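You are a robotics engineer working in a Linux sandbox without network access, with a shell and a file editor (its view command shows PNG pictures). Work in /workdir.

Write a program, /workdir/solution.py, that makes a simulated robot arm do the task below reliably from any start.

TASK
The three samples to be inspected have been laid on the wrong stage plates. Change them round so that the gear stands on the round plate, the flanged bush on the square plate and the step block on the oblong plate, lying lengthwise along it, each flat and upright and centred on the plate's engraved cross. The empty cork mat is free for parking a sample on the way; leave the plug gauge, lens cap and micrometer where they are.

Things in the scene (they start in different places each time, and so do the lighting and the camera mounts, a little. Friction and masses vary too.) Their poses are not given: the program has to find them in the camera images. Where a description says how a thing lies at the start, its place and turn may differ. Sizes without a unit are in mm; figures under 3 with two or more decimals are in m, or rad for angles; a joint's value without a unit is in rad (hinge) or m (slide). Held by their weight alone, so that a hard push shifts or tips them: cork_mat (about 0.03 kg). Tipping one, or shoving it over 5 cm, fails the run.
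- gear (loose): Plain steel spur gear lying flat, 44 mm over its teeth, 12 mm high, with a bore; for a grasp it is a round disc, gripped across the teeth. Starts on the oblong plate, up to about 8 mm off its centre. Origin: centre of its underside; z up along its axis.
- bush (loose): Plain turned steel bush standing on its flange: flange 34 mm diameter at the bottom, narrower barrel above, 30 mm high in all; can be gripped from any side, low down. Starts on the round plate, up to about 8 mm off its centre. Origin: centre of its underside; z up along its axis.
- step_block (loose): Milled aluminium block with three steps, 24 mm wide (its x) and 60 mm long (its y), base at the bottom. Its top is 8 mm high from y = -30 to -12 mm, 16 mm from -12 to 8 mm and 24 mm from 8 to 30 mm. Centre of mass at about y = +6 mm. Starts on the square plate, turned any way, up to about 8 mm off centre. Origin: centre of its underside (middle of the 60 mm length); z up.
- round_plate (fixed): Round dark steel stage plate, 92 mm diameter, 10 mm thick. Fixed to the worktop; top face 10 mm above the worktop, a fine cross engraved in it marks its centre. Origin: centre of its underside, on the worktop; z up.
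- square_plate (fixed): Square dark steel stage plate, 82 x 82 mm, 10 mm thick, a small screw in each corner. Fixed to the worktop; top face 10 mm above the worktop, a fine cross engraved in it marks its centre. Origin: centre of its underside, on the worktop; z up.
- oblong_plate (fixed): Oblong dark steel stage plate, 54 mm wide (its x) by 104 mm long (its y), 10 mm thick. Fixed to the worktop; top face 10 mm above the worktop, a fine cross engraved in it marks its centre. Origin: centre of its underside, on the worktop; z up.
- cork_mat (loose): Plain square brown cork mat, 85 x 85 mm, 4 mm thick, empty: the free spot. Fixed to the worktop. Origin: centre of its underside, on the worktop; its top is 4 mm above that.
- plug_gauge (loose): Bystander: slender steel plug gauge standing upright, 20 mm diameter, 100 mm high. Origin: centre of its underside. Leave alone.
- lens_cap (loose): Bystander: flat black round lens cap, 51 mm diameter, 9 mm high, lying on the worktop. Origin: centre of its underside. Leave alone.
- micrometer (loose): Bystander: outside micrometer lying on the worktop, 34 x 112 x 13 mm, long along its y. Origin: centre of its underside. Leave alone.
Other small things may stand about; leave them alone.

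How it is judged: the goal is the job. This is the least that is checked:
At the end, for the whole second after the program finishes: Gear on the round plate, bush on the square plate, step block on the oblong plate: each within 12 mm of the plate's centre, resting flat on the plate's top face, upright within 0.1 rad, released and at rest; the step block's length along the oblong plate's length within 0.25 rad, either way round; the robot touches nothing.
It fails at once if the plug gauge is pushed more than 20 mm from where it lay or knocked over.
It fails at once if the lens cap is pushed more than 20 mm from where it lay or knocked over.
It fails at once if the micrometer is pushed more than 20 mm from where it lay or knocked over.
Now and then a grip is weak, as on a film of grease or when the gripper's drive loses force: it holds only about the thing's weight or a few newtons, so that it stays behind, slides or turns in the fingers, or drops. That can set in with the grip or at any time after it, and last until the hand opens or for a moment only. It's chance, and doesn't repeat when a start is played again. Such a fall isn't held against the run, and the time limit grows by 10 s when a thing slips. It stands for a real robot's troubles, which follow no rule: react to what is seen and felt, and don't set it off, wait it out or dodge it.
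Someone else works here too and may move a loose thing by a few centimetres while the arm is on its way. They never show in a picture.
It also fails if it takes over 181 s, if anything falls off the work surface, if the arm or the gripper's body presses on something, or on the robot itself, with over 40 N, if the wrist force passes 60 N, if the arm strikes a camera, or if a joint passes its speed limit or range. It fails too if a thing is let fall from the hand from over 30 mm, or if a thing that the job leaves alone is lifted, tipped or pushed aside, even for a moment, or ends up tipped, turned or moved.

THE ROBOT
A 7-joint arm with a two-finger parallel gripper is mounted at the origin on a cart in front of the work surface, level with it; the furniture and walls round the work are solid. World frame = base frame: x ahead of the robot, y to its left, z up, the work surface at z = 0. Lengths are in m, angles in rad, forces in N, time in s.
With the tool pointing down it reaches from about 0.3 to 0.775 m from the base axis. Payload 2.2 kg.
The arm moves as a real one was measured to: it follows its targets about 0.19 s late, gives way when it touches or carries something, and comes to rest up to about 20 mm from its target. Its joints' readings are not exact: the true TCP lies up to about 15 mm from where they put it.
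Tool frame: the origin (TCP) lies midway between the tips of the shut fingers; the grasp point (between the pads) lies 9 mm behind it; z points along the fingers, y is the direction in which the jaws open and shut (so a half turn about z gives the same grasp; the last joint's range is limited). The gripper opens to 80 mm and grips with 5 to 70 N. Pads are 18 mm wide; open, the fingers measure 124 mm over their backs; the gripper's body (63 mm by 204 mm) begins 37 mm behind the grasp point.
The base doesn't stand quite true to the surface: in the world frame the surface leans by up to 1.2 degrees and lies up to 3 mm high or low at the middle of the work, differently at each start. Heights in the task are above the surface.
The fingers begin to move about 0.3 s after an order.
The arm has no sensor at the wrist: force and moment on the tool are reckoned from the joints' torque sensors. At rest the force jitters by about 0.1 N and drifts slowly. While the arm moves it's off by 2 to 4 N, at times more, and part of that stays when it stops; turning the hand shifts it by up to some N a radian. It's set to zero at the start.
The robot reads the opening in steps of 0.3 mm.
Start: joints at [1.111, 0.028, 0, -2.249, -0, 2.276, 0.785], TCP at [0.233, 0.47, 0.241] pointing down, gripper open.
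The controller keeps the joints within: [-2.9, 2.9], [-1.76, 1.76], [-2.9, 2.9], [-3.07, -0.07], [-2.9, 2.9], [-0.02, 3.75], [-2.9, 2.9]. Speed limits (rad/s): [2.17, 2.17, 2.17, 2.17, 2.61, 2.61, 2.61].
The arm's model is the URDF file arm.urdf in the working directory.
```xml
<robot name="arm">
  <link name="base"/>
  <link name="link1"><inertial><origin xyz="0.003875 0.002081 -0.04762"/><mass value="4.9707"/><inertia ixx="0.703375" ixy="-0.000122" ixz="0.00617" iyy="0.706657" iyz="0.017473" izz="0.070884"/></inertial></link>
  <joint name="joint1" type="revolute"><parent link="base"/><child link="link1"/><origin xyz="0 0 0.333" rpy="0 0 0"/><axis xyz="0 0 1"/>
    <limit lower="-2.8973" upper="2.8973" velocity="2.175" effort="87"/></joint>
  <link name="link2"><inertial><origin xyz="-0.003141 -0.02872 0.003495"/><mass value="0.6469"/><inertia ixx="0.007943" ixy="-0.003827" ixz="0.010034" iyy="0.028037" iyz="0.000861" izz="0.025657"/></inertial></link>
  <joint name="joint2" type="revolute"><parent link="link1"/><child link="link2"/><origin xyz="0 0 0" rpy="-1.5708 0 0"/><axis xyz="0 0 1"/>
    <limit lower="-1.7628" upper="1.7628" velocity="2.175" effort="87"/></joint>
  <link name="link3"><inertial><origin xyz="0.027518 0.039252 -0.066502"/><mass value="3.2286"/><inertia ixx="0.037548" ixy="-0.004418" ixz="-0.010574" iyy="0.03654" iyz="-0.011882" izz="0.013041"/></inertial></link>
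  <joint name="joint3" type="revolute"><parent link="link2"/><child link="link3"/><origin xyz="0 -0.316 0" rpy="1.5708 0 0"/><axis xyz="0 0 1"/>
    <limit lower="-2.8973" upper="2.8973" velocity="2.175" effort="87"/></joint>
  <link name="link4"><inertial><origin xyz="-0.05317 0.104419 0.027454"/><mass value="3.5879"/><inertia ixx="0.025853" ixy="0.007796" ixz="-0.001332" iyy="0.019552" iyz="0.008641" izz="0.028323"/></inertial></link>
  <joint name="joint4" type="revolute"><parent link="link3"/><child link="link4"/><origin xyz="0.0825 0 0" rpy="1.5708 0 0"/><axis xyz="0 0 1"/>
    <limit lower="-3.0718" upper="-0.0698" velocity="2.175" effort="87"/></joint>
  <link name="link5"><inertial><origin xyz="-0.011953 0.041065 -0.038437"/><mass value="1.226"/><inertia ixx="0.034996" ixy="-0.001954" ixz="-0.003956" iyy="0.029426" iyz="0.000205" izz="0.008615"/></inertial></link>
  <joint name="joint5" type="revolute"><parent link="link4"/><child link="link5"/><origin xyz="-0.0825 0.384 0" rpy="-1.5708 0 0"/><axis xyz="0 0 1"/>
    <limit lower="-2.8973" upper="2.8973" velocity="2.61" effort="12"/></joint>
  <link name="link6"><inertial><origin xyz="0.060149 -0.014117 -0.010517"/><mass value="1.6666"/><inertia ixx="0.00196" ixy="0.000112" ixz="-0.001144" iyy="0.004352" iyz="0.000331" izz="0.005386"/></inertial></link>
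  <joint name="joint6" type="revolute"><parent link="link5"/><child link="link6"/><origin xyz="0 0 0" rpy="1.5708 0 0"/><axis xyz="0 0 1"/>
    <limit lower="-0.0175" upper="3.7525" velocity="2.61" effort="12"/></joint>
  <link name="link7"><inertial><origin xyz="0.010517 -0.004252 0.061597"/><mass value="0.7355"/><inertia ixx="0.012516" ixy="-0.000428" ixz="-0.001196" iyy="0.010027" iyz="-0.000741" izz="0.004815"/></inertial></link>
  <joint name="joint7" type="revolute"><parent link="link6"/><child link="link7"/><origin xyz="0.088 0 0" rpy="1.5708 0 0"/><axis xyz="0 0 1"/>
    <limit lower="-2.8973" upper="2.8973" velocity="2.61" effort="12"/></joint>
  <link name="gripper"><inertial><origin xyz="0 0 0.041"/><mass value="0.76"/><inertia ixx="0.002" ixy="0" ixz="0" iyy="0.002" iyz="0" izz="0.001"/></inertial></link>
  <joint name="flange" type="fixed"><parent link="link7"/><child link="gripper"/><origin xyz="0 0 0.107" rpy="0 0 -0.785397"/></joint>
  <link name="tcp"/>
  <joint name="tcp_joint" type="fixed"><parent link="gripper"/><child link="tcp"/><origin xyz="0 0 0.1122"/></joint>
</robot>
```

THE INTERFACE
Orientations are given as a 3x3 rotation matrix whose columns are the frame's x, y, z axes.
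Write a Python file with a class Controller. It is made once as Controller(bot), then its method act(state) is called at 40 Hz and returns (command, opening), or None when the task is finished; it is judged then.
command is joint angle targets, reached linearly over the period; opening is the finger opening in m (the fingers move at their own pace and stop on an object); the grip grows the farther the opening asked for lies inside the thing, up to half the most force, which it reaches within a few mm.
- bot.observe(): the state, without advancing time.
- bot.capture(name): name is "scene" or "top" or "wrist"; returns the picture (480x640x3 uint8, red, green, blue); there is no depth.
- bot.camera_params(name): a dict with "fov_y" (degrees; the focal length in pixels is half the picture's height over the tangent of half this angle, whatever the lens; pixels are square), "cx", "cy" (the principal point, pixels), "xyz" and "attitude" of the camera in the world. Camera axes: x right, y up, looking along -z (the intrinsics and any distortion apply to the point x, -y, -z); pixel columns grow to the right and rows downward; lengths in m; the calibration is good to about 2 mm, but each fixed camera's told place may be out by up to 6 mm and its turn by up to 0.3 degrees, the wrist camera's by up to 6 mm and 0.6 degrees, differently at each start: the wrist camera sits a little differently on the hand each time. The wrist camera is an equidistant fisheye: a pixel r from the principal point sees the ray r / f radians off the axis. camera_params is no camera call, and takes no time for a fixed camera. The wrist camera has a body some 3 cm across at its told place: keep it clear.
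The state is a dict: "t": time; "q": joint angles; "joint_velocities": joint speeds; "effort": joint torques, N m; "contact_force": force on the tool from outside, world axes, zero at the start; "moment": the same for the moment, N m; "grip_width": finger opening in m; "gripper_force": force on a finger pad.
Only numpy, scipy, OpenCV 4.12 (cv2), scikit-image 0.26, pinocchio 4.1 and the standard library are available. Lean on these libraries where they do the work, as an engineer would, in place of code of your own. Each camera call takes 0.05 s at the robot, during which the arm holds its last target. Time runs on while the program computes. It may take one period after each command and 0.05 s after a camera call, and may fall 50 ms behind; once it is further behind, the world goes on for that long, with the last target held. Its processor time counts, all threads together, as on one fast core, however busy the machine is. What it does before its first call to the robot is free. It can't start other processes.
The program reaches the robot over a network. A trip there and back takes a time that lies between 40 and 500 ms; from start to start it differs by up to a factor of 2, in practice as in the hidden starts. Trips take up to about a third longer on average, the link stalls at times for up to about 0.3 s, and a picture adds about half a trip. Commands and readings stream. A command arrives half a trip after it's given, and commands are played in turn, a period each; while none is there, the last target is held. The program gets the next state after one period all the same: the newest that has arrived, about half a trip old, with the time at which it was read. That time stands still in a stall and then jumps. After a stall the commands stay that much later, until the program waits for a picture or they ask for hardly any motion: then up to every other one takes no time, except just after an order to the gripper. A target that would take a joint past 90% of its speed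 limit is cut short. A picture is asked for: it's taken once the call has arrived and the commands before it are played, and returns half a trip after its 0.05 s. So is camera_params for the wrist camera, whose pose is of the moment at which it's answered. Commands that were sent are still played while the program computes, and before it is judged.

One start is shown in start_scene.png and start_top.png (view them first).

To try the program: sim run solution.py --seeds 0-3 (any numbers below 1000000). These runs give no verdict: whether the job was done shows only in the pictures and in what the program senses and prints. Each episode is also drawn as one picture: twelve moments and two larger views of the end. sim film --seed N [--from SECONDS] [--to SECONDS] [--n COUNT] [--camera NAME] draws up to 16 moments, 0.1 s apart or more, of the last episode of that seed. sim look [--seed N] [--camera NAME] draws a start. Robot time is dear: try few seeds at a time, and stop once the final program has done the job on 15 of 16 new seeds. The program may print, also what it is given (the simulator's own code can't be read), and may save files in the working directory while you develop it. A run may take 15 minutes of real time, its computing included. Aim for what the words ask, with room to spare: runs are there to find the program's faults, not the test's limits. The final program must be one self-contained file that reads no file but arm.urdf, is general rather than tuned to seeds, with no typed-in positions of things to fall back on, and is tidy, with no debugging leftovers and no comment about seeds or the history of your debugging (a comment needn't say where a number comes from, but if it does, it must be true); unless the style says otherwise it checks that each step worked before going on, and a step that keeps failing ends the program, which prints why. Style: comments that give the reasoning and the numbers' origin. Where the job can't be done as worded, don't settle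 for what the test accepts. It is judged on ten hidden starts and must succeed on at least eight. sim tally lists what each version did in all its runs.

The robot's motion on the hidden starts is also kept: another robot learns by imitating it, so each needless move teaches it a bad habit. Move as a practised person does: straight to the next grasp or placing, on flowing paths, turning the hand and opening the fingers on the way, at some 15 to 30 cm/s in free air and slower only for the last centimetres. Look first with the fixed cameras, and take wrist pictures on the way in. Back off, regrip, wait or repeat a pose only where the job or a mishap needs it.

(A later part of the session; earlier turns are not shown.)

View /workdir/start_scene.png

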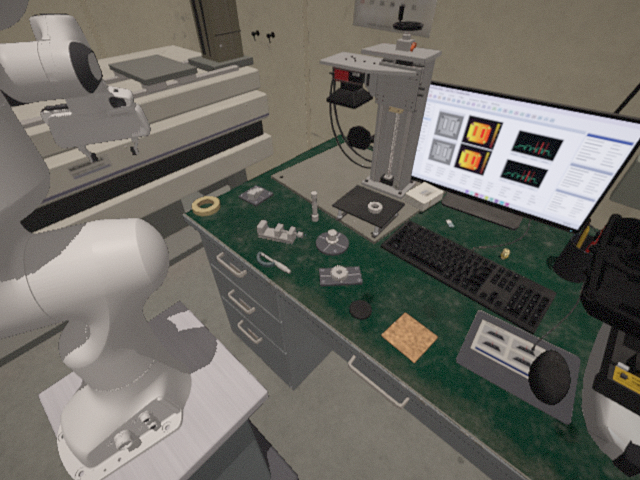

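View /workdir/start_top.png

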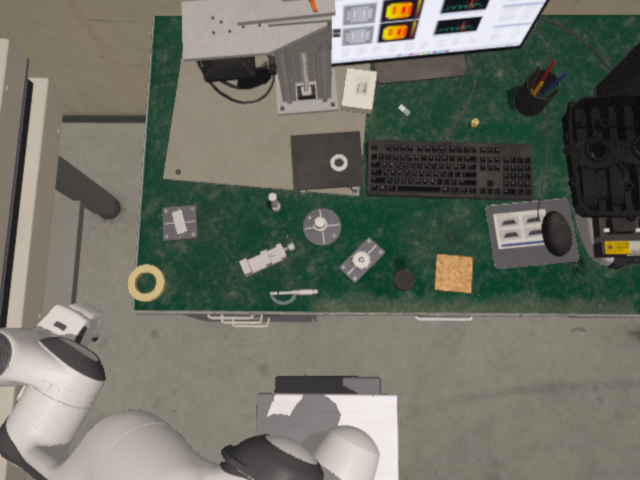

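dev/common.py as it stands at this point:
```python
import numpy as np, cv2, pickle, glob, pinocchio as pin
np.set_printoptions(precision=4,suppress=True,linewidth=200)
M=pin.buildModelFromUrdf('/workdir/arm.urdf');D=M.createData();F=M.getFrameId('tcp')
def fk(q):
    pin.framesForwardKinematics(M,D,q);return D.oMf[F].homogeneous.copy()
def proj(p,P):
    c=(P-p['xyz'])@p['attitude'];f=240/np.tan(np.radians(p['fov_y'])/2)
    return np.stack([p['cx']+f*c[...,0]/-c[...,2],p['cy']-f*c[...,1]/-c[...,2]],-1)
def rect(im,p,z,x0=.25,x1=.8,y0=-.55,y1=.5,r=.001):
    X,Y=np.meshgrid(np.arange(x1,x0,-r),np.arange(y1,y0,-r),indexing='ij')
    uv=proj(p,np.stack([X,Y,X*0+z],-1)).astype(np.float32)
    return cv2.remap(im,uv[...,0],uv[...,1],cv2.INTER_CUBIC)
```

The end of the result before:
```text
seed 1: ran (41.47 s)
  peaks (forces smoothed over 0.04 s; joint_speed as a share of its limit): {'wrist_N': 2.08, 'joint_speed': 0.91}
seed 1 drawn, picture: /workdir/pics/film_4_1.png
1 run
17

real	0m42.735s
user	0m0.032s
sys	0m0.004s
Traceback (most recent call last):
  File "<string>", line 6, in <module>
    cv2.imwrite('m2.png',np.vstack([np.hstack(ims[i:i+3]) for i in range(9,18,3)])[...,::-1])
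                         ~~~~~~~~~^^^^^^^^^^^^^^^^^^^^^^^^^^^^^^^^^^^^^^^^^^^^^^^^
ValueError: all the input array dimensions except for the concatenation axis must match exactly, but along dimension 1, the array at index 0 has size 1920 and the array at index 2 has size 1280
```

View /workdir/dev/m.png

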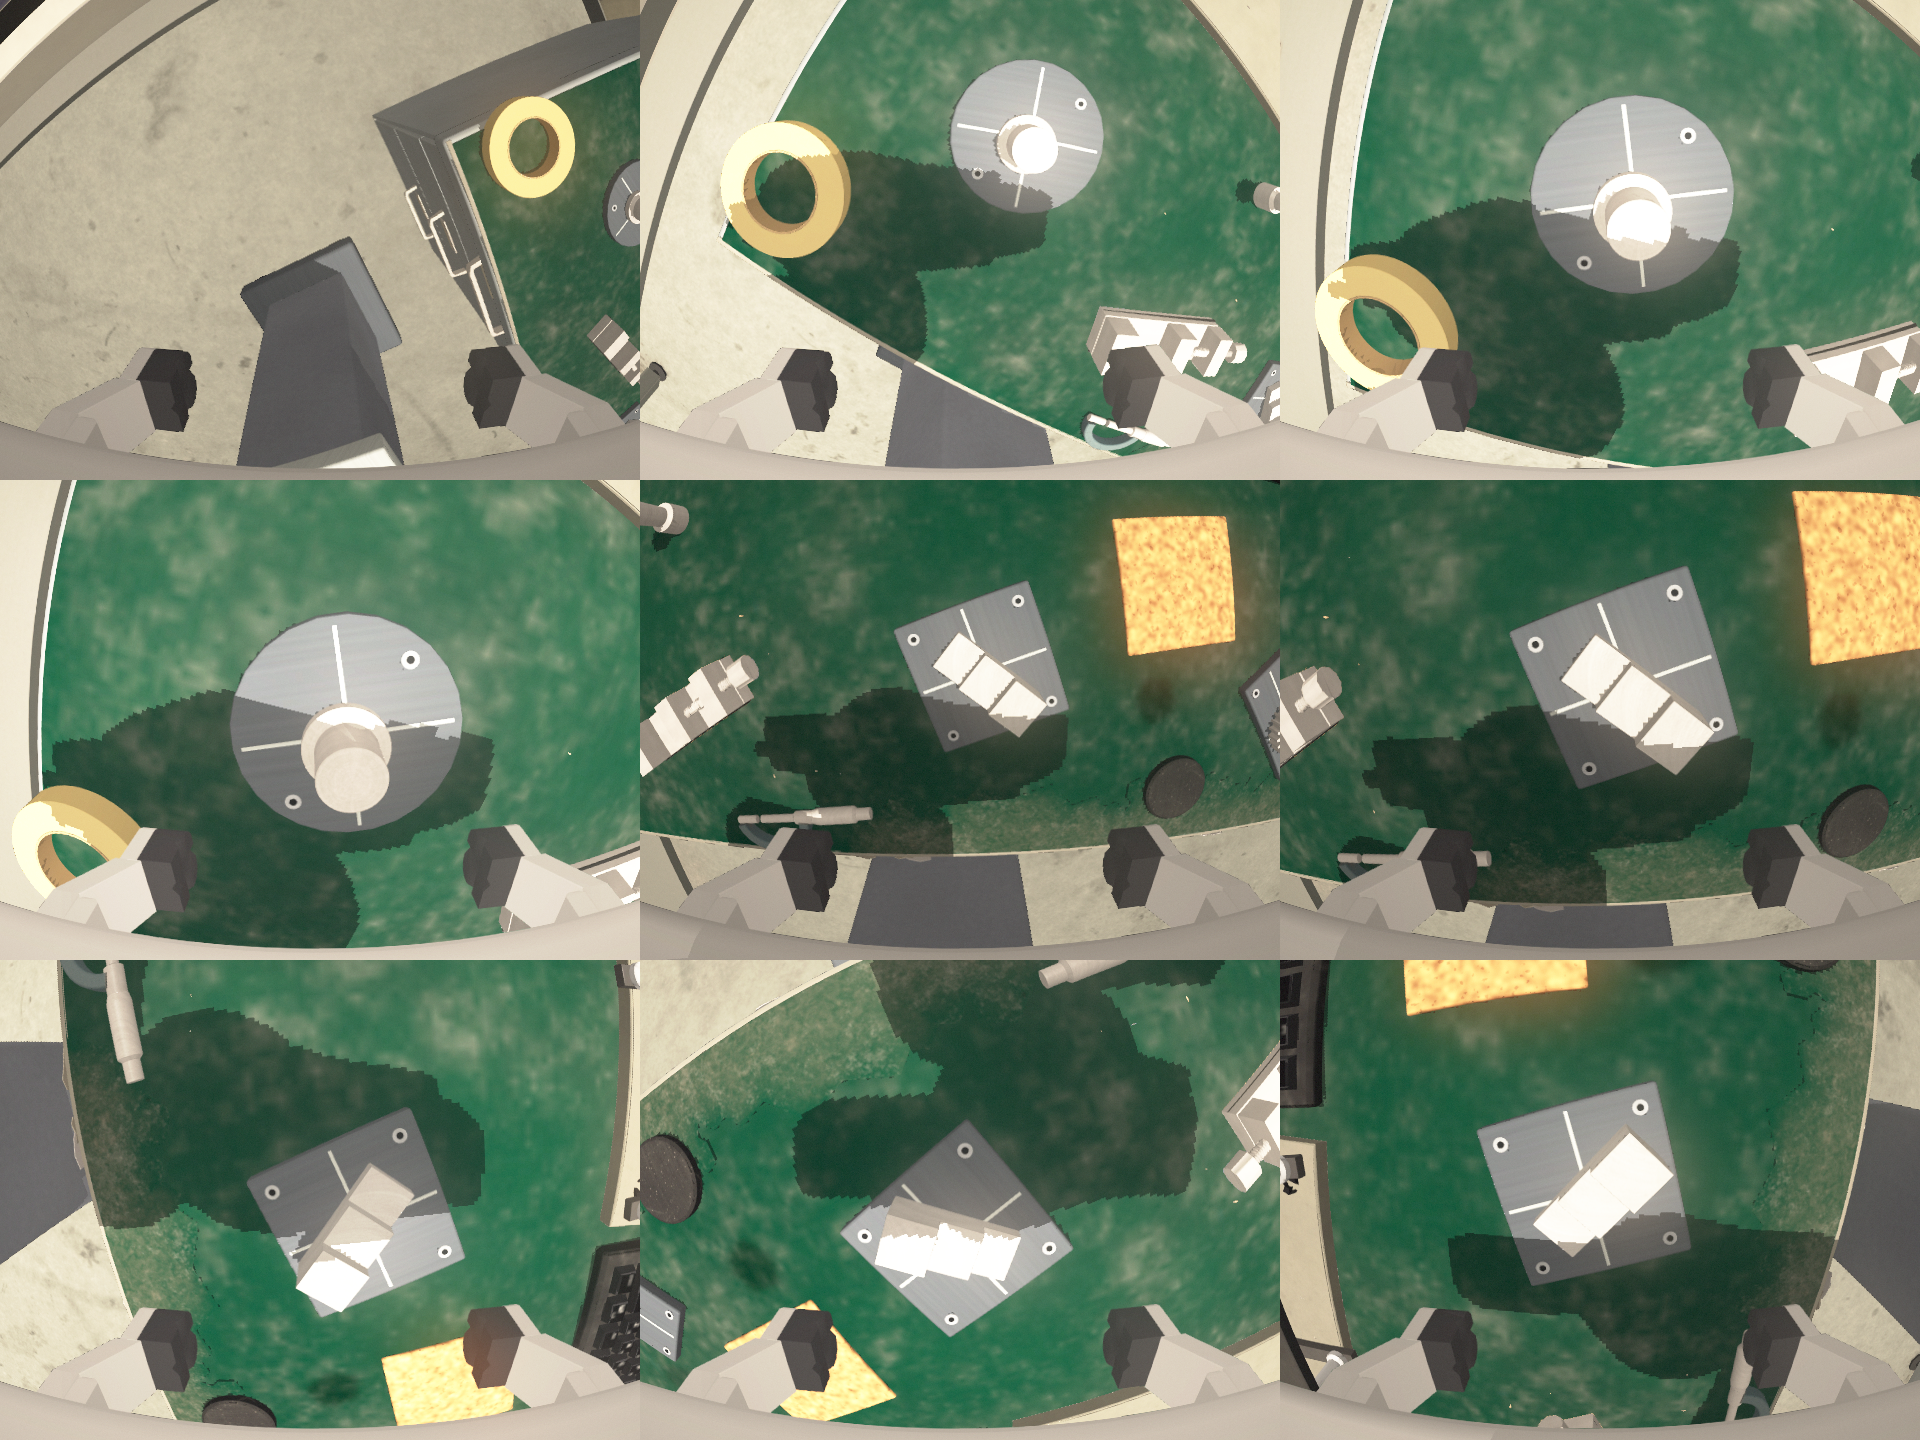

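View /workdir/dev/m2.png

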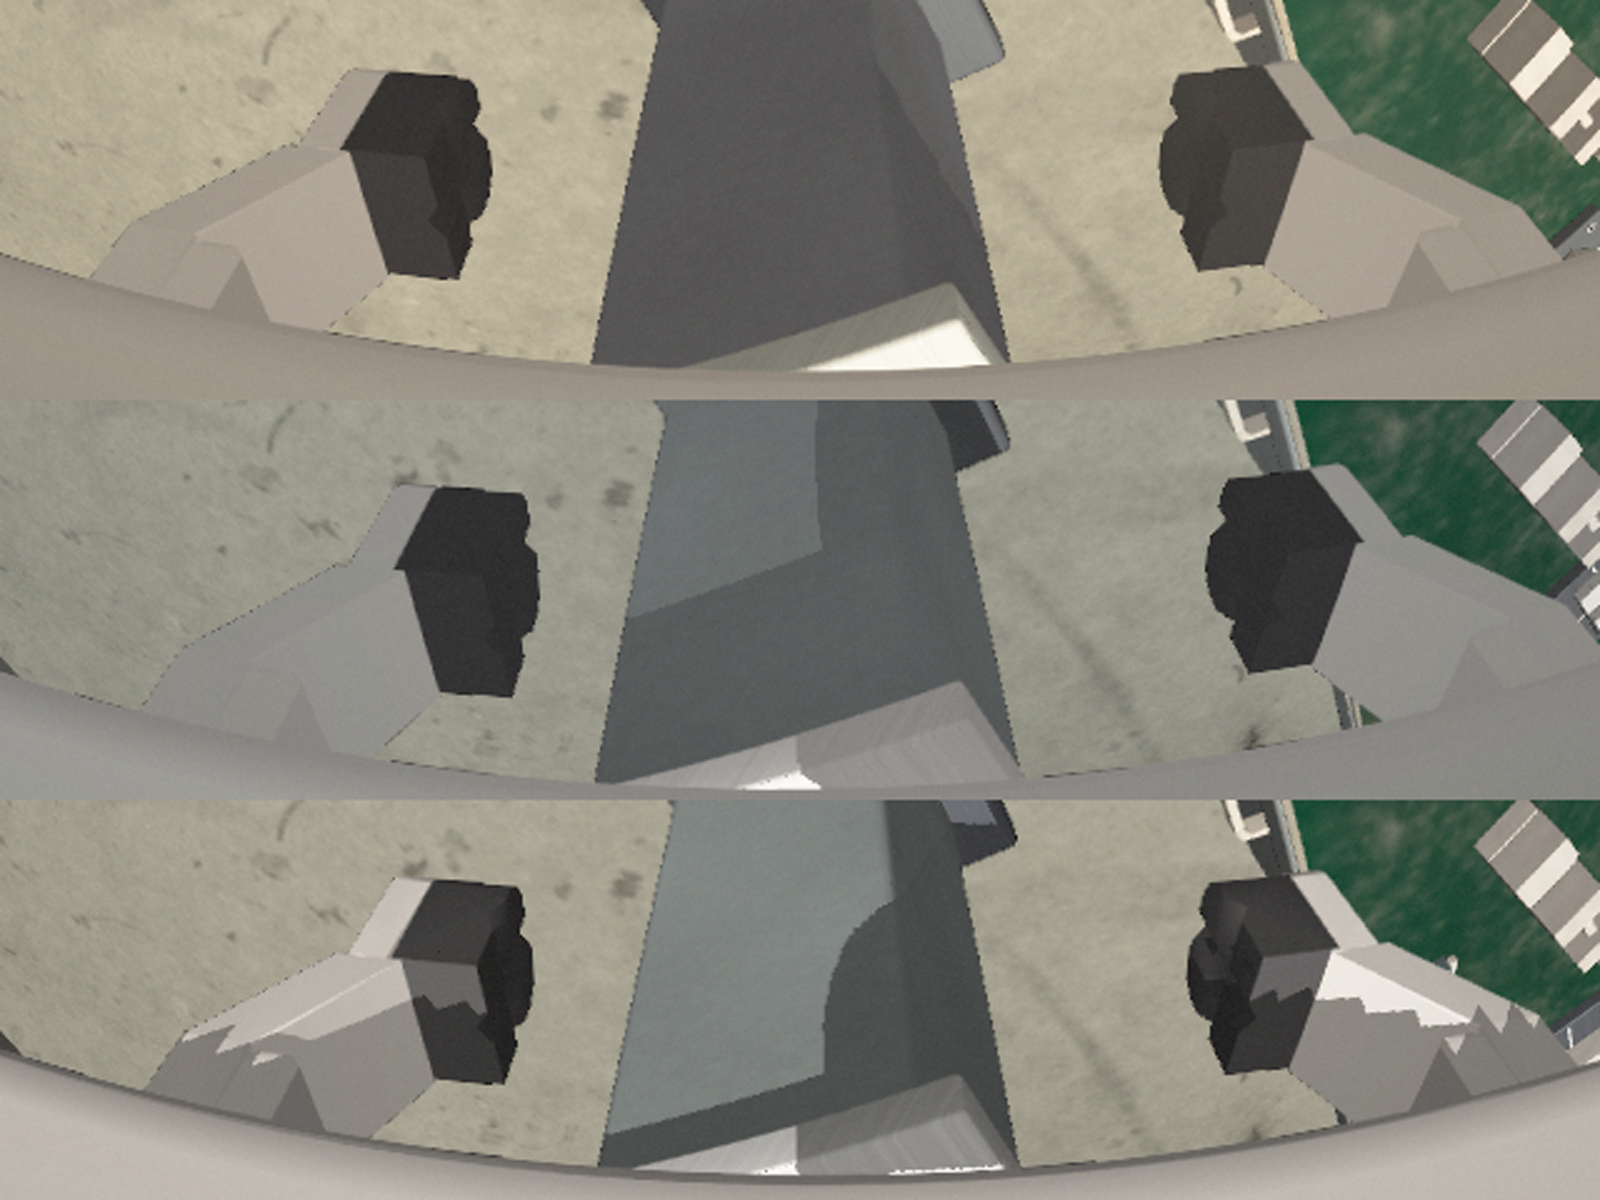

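```bash
cd /workdir/dev; cat >> common.py <<'E'
def plot(rows,fn='m.png',W=1800,H=190):
    out=[];cols=[(200,0,0),(0,0,220),(0,150,0),(0,150,200),(150,0,150),(0,0,0),(120,120,120)]
    for name,ser in rows:
        im=np.full((H,W,3),255,np.uint8)
        x0=min(np.min(s[0]) for s in ser);x1=max(np.max(s[0]) for s in ser);y0=min(np.min(s[1]) for s in ser);y1=max(np.max(s[1]) for s in ser)+1e-9
        X=lambda x:(x-x0)/(x1-x0)*(W-1);Y=lambda y:H-5-(y-y0)/(y1-y0)*(H-10)
        for t in range(int(x0),int(x1)+1):
            cv2.line(im,(int(X(t)),0),(int(X(t)),H),(230,230,230));cv2.putText(im,str(t),(int(X(t)),H-3),0,.35,(0,0,0))
        cv2.line(im,(0,int(Y(0))),(W,int(Y(0))),(180,180,180))
        for s,c in zip(ser,cols):cv2.polylines(im,[np.c_[X(np.array(s[0])),Y(np.array(s[1]))].astype(np.int32)],False,c,1,cv2.LINE_AA)
        cv2.putText(im,f'{name} [{y0:.4g},{y1:.4g}]',(5,15),0,.5,(0,0,0));im[-1]=0;out.append(im)
    cv2.imwrite(fn,np.vstack(out))
def montage(ims,n,fn):
    ims=list(ims)+[ims[0]*0]*(-len(ims)%n)
    cv2.imwrite(fn,np.vstack([np.hstack(ims[i:i+n]) for i in range(0,len(ims),n)])[...,::-1])
E
python -c "
from common import *
log,pics=pickle.load(open('p1.pkl','rb'))
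montage([p['im'] for p in pics[9:]],3,'m2.png')
t=np.array([l['t'] for l in log]);q=np.array([l['q'] for l in log]);c=np.array([l['cmd'] for l in log]);v=np.array([l['joint_velocities'] for l in log])
plot([(f'e{j+1}',[(t,c[:,j]-q[:,j]),(t,v[:,j]*.4)]) for j in range(7)]+[('F',[(t,[l['contact_force'][k] for l in log]) for k in range(3)])])
for k,p in enumerate(pics):
    i=[i for i,l in enumerate(log) if l['npic']==k]
    if not i:continue
    l=log[i[-1]];print(k,round(p['st']['t']-p['before']['t'],3),(l['cmd']-p['st']['q'])*1000,(fk(l['cmd'])-fk(p['st']['q']))[:3,3]*1000,p['st']['grip_width'])
print(np.diff(t)[:150])
"
```

View /workdir/dev/m.png

View /workdir/dev/m2.png

```text
1 0.517 [-13.5844   7.1969  15.0757  15.4239  -0.0484   3.5911  16.5756] [4.6736 4.8125 2.4134] 0.080132
2 0.55 [-15.1187  -0.1044  15.0861  10.3039  -0.0871  -0.1142  18.9868] [3.7877 3.3108 3.8976] 0.080132
3 0.525 [-16.8156   4.623   15.0808  13.0134  -0.0995   3.7432   4.2388] [5.1955 3.0505 2.2992] 0.080132
4 0.525 [-20.587  -31.6385  16.4891 -25.0563  -0.0195  14.6921 -25.7169] [-3.6201 -1.3934  6.6394] 0.080132
5 0.533 [-20.5932  -6.0099  16.4936   3.1597  -0.059    6.4405 -25.6926] [ 4.339  -1.7879  4.3368] 0.080132
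6 0.517 [-22.8504   7.7544  16.4897  17.1613  -0.0551  -8.2332 -27.0584] [ 5.0974 -3.068   1.2771] 0.080132
7 0.5 [ -3.1694   5.9554   6.9842  20.095   -0.0555 -17.9376 -20.9809] [5.4379 1.5311 2.2534] 0.080132
8 0.533 [  1.3254 -14.9525   6.976   -8.8119  -0.0558  -5.6309  24.5792] [-1.9954  4.3957  3.6766] 0.080132
9 0.525 [  2.0088 -16.1262   3.7628   2.5647  28.6844   2.2462 -37.1288] [3.1964 0.9012 6.985 ] 0.080132
10 0.517 [  0.4356   4.6711   7.248   23.7718 -21.9854 -37.0955  30.8626] [1.9995 0.7041 4.7791] 0.080132
11 0.5 [ -3.4762 -11.3995   7.3025 -13.2988  23.4014  16.7329 -29.742 ] [0.7751 3.2517 2.9244] 0.080132
12 0.542 [ -3.4905 -11.4047   7.3036 -13.2929  23.3909  16.7275 -29.7438] [0.7755 3.2436 2.9288] 0.055016
13 0.508 [ -3.4762 -11.4005   7.307  -13.2877  23.4041  16.7282 -29.7337] [0.7806 3.2527 2.9284] 0.0299
14 0.517 [ -3.4874 -11.3997   7.3087 -13.2991  23.3984  16.7324 -29.7524] [0.774  3.2494 2.9244] 0.005083
15 0.508 [ -5.9365 -31.7476  11.3438 -28.0227  14.6851  14.5218  -0.1438] [-0.9416  5.2622  7.8604] 0.080132
16 0.517 [-0.0542  3.0303  8.1773  9.3639 14.567   5.1858 11.9031] [7.1582 1.0869 1.878 ] 0.080132
[0.3833 0.0167 0.     0.025  0.05   0.025  0.0333 0.0084 0.0166 0.05   0.025  0.0167 0.025  0.0333 0.0167 0.025  0.0333 0.0167 0.0167 0.0333 0.0167 0.025  0.0416 0.0167 0.025  0.0167 0.025  0.025
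 0.0333 0.0333 0.025  0.025  0.     0.025  0.0167 0.025  0.05   0.025  0.0333 0.0167 0.025  0.0333 0.025  0.025  0.025  0.025  0.0167 0.025  0.025  0.025  0.0167 0.0333 0.025  0.025  0.0333 0.025
 0.0167 0.025  0.0333 0.0167 0.025  0.025  0.025  0.025  0.025  0.0333 0.025  0.0167 0.025  0.025  0.025  0.025  0.025  0.025  0.025  0.025  0.025  0.0333 0.0167 0.025  0.0333 0.0167 0.025  0.025
 0.025  0.025  0.0167 0.025  0.0333 0.025  0.525  0.0083 0.025  0.0417 0.025  0.0417 0.0166 0.025  0.025  0.0334 0.0166 0.0167 0.0333 0.025  0.025  0.025  0.025  0.025  0.025  0.0334 0.0166 0.025
 0.025  0.025  0.025  0.0334 0.0166 0.0167 0.0333 0.0334 0.025  0.025  0.025  0.025  0.025  0.025  0.0166 0.025  0.025  0.025  0.025  0.0334 0.025  0.025  0.0166 0.0167 0.0083 0.025  0.5667 0.025
 0.025  0.025  0.025  0.025  0.025  0.025  0.025  0.025  0.0333 0.0167]
```

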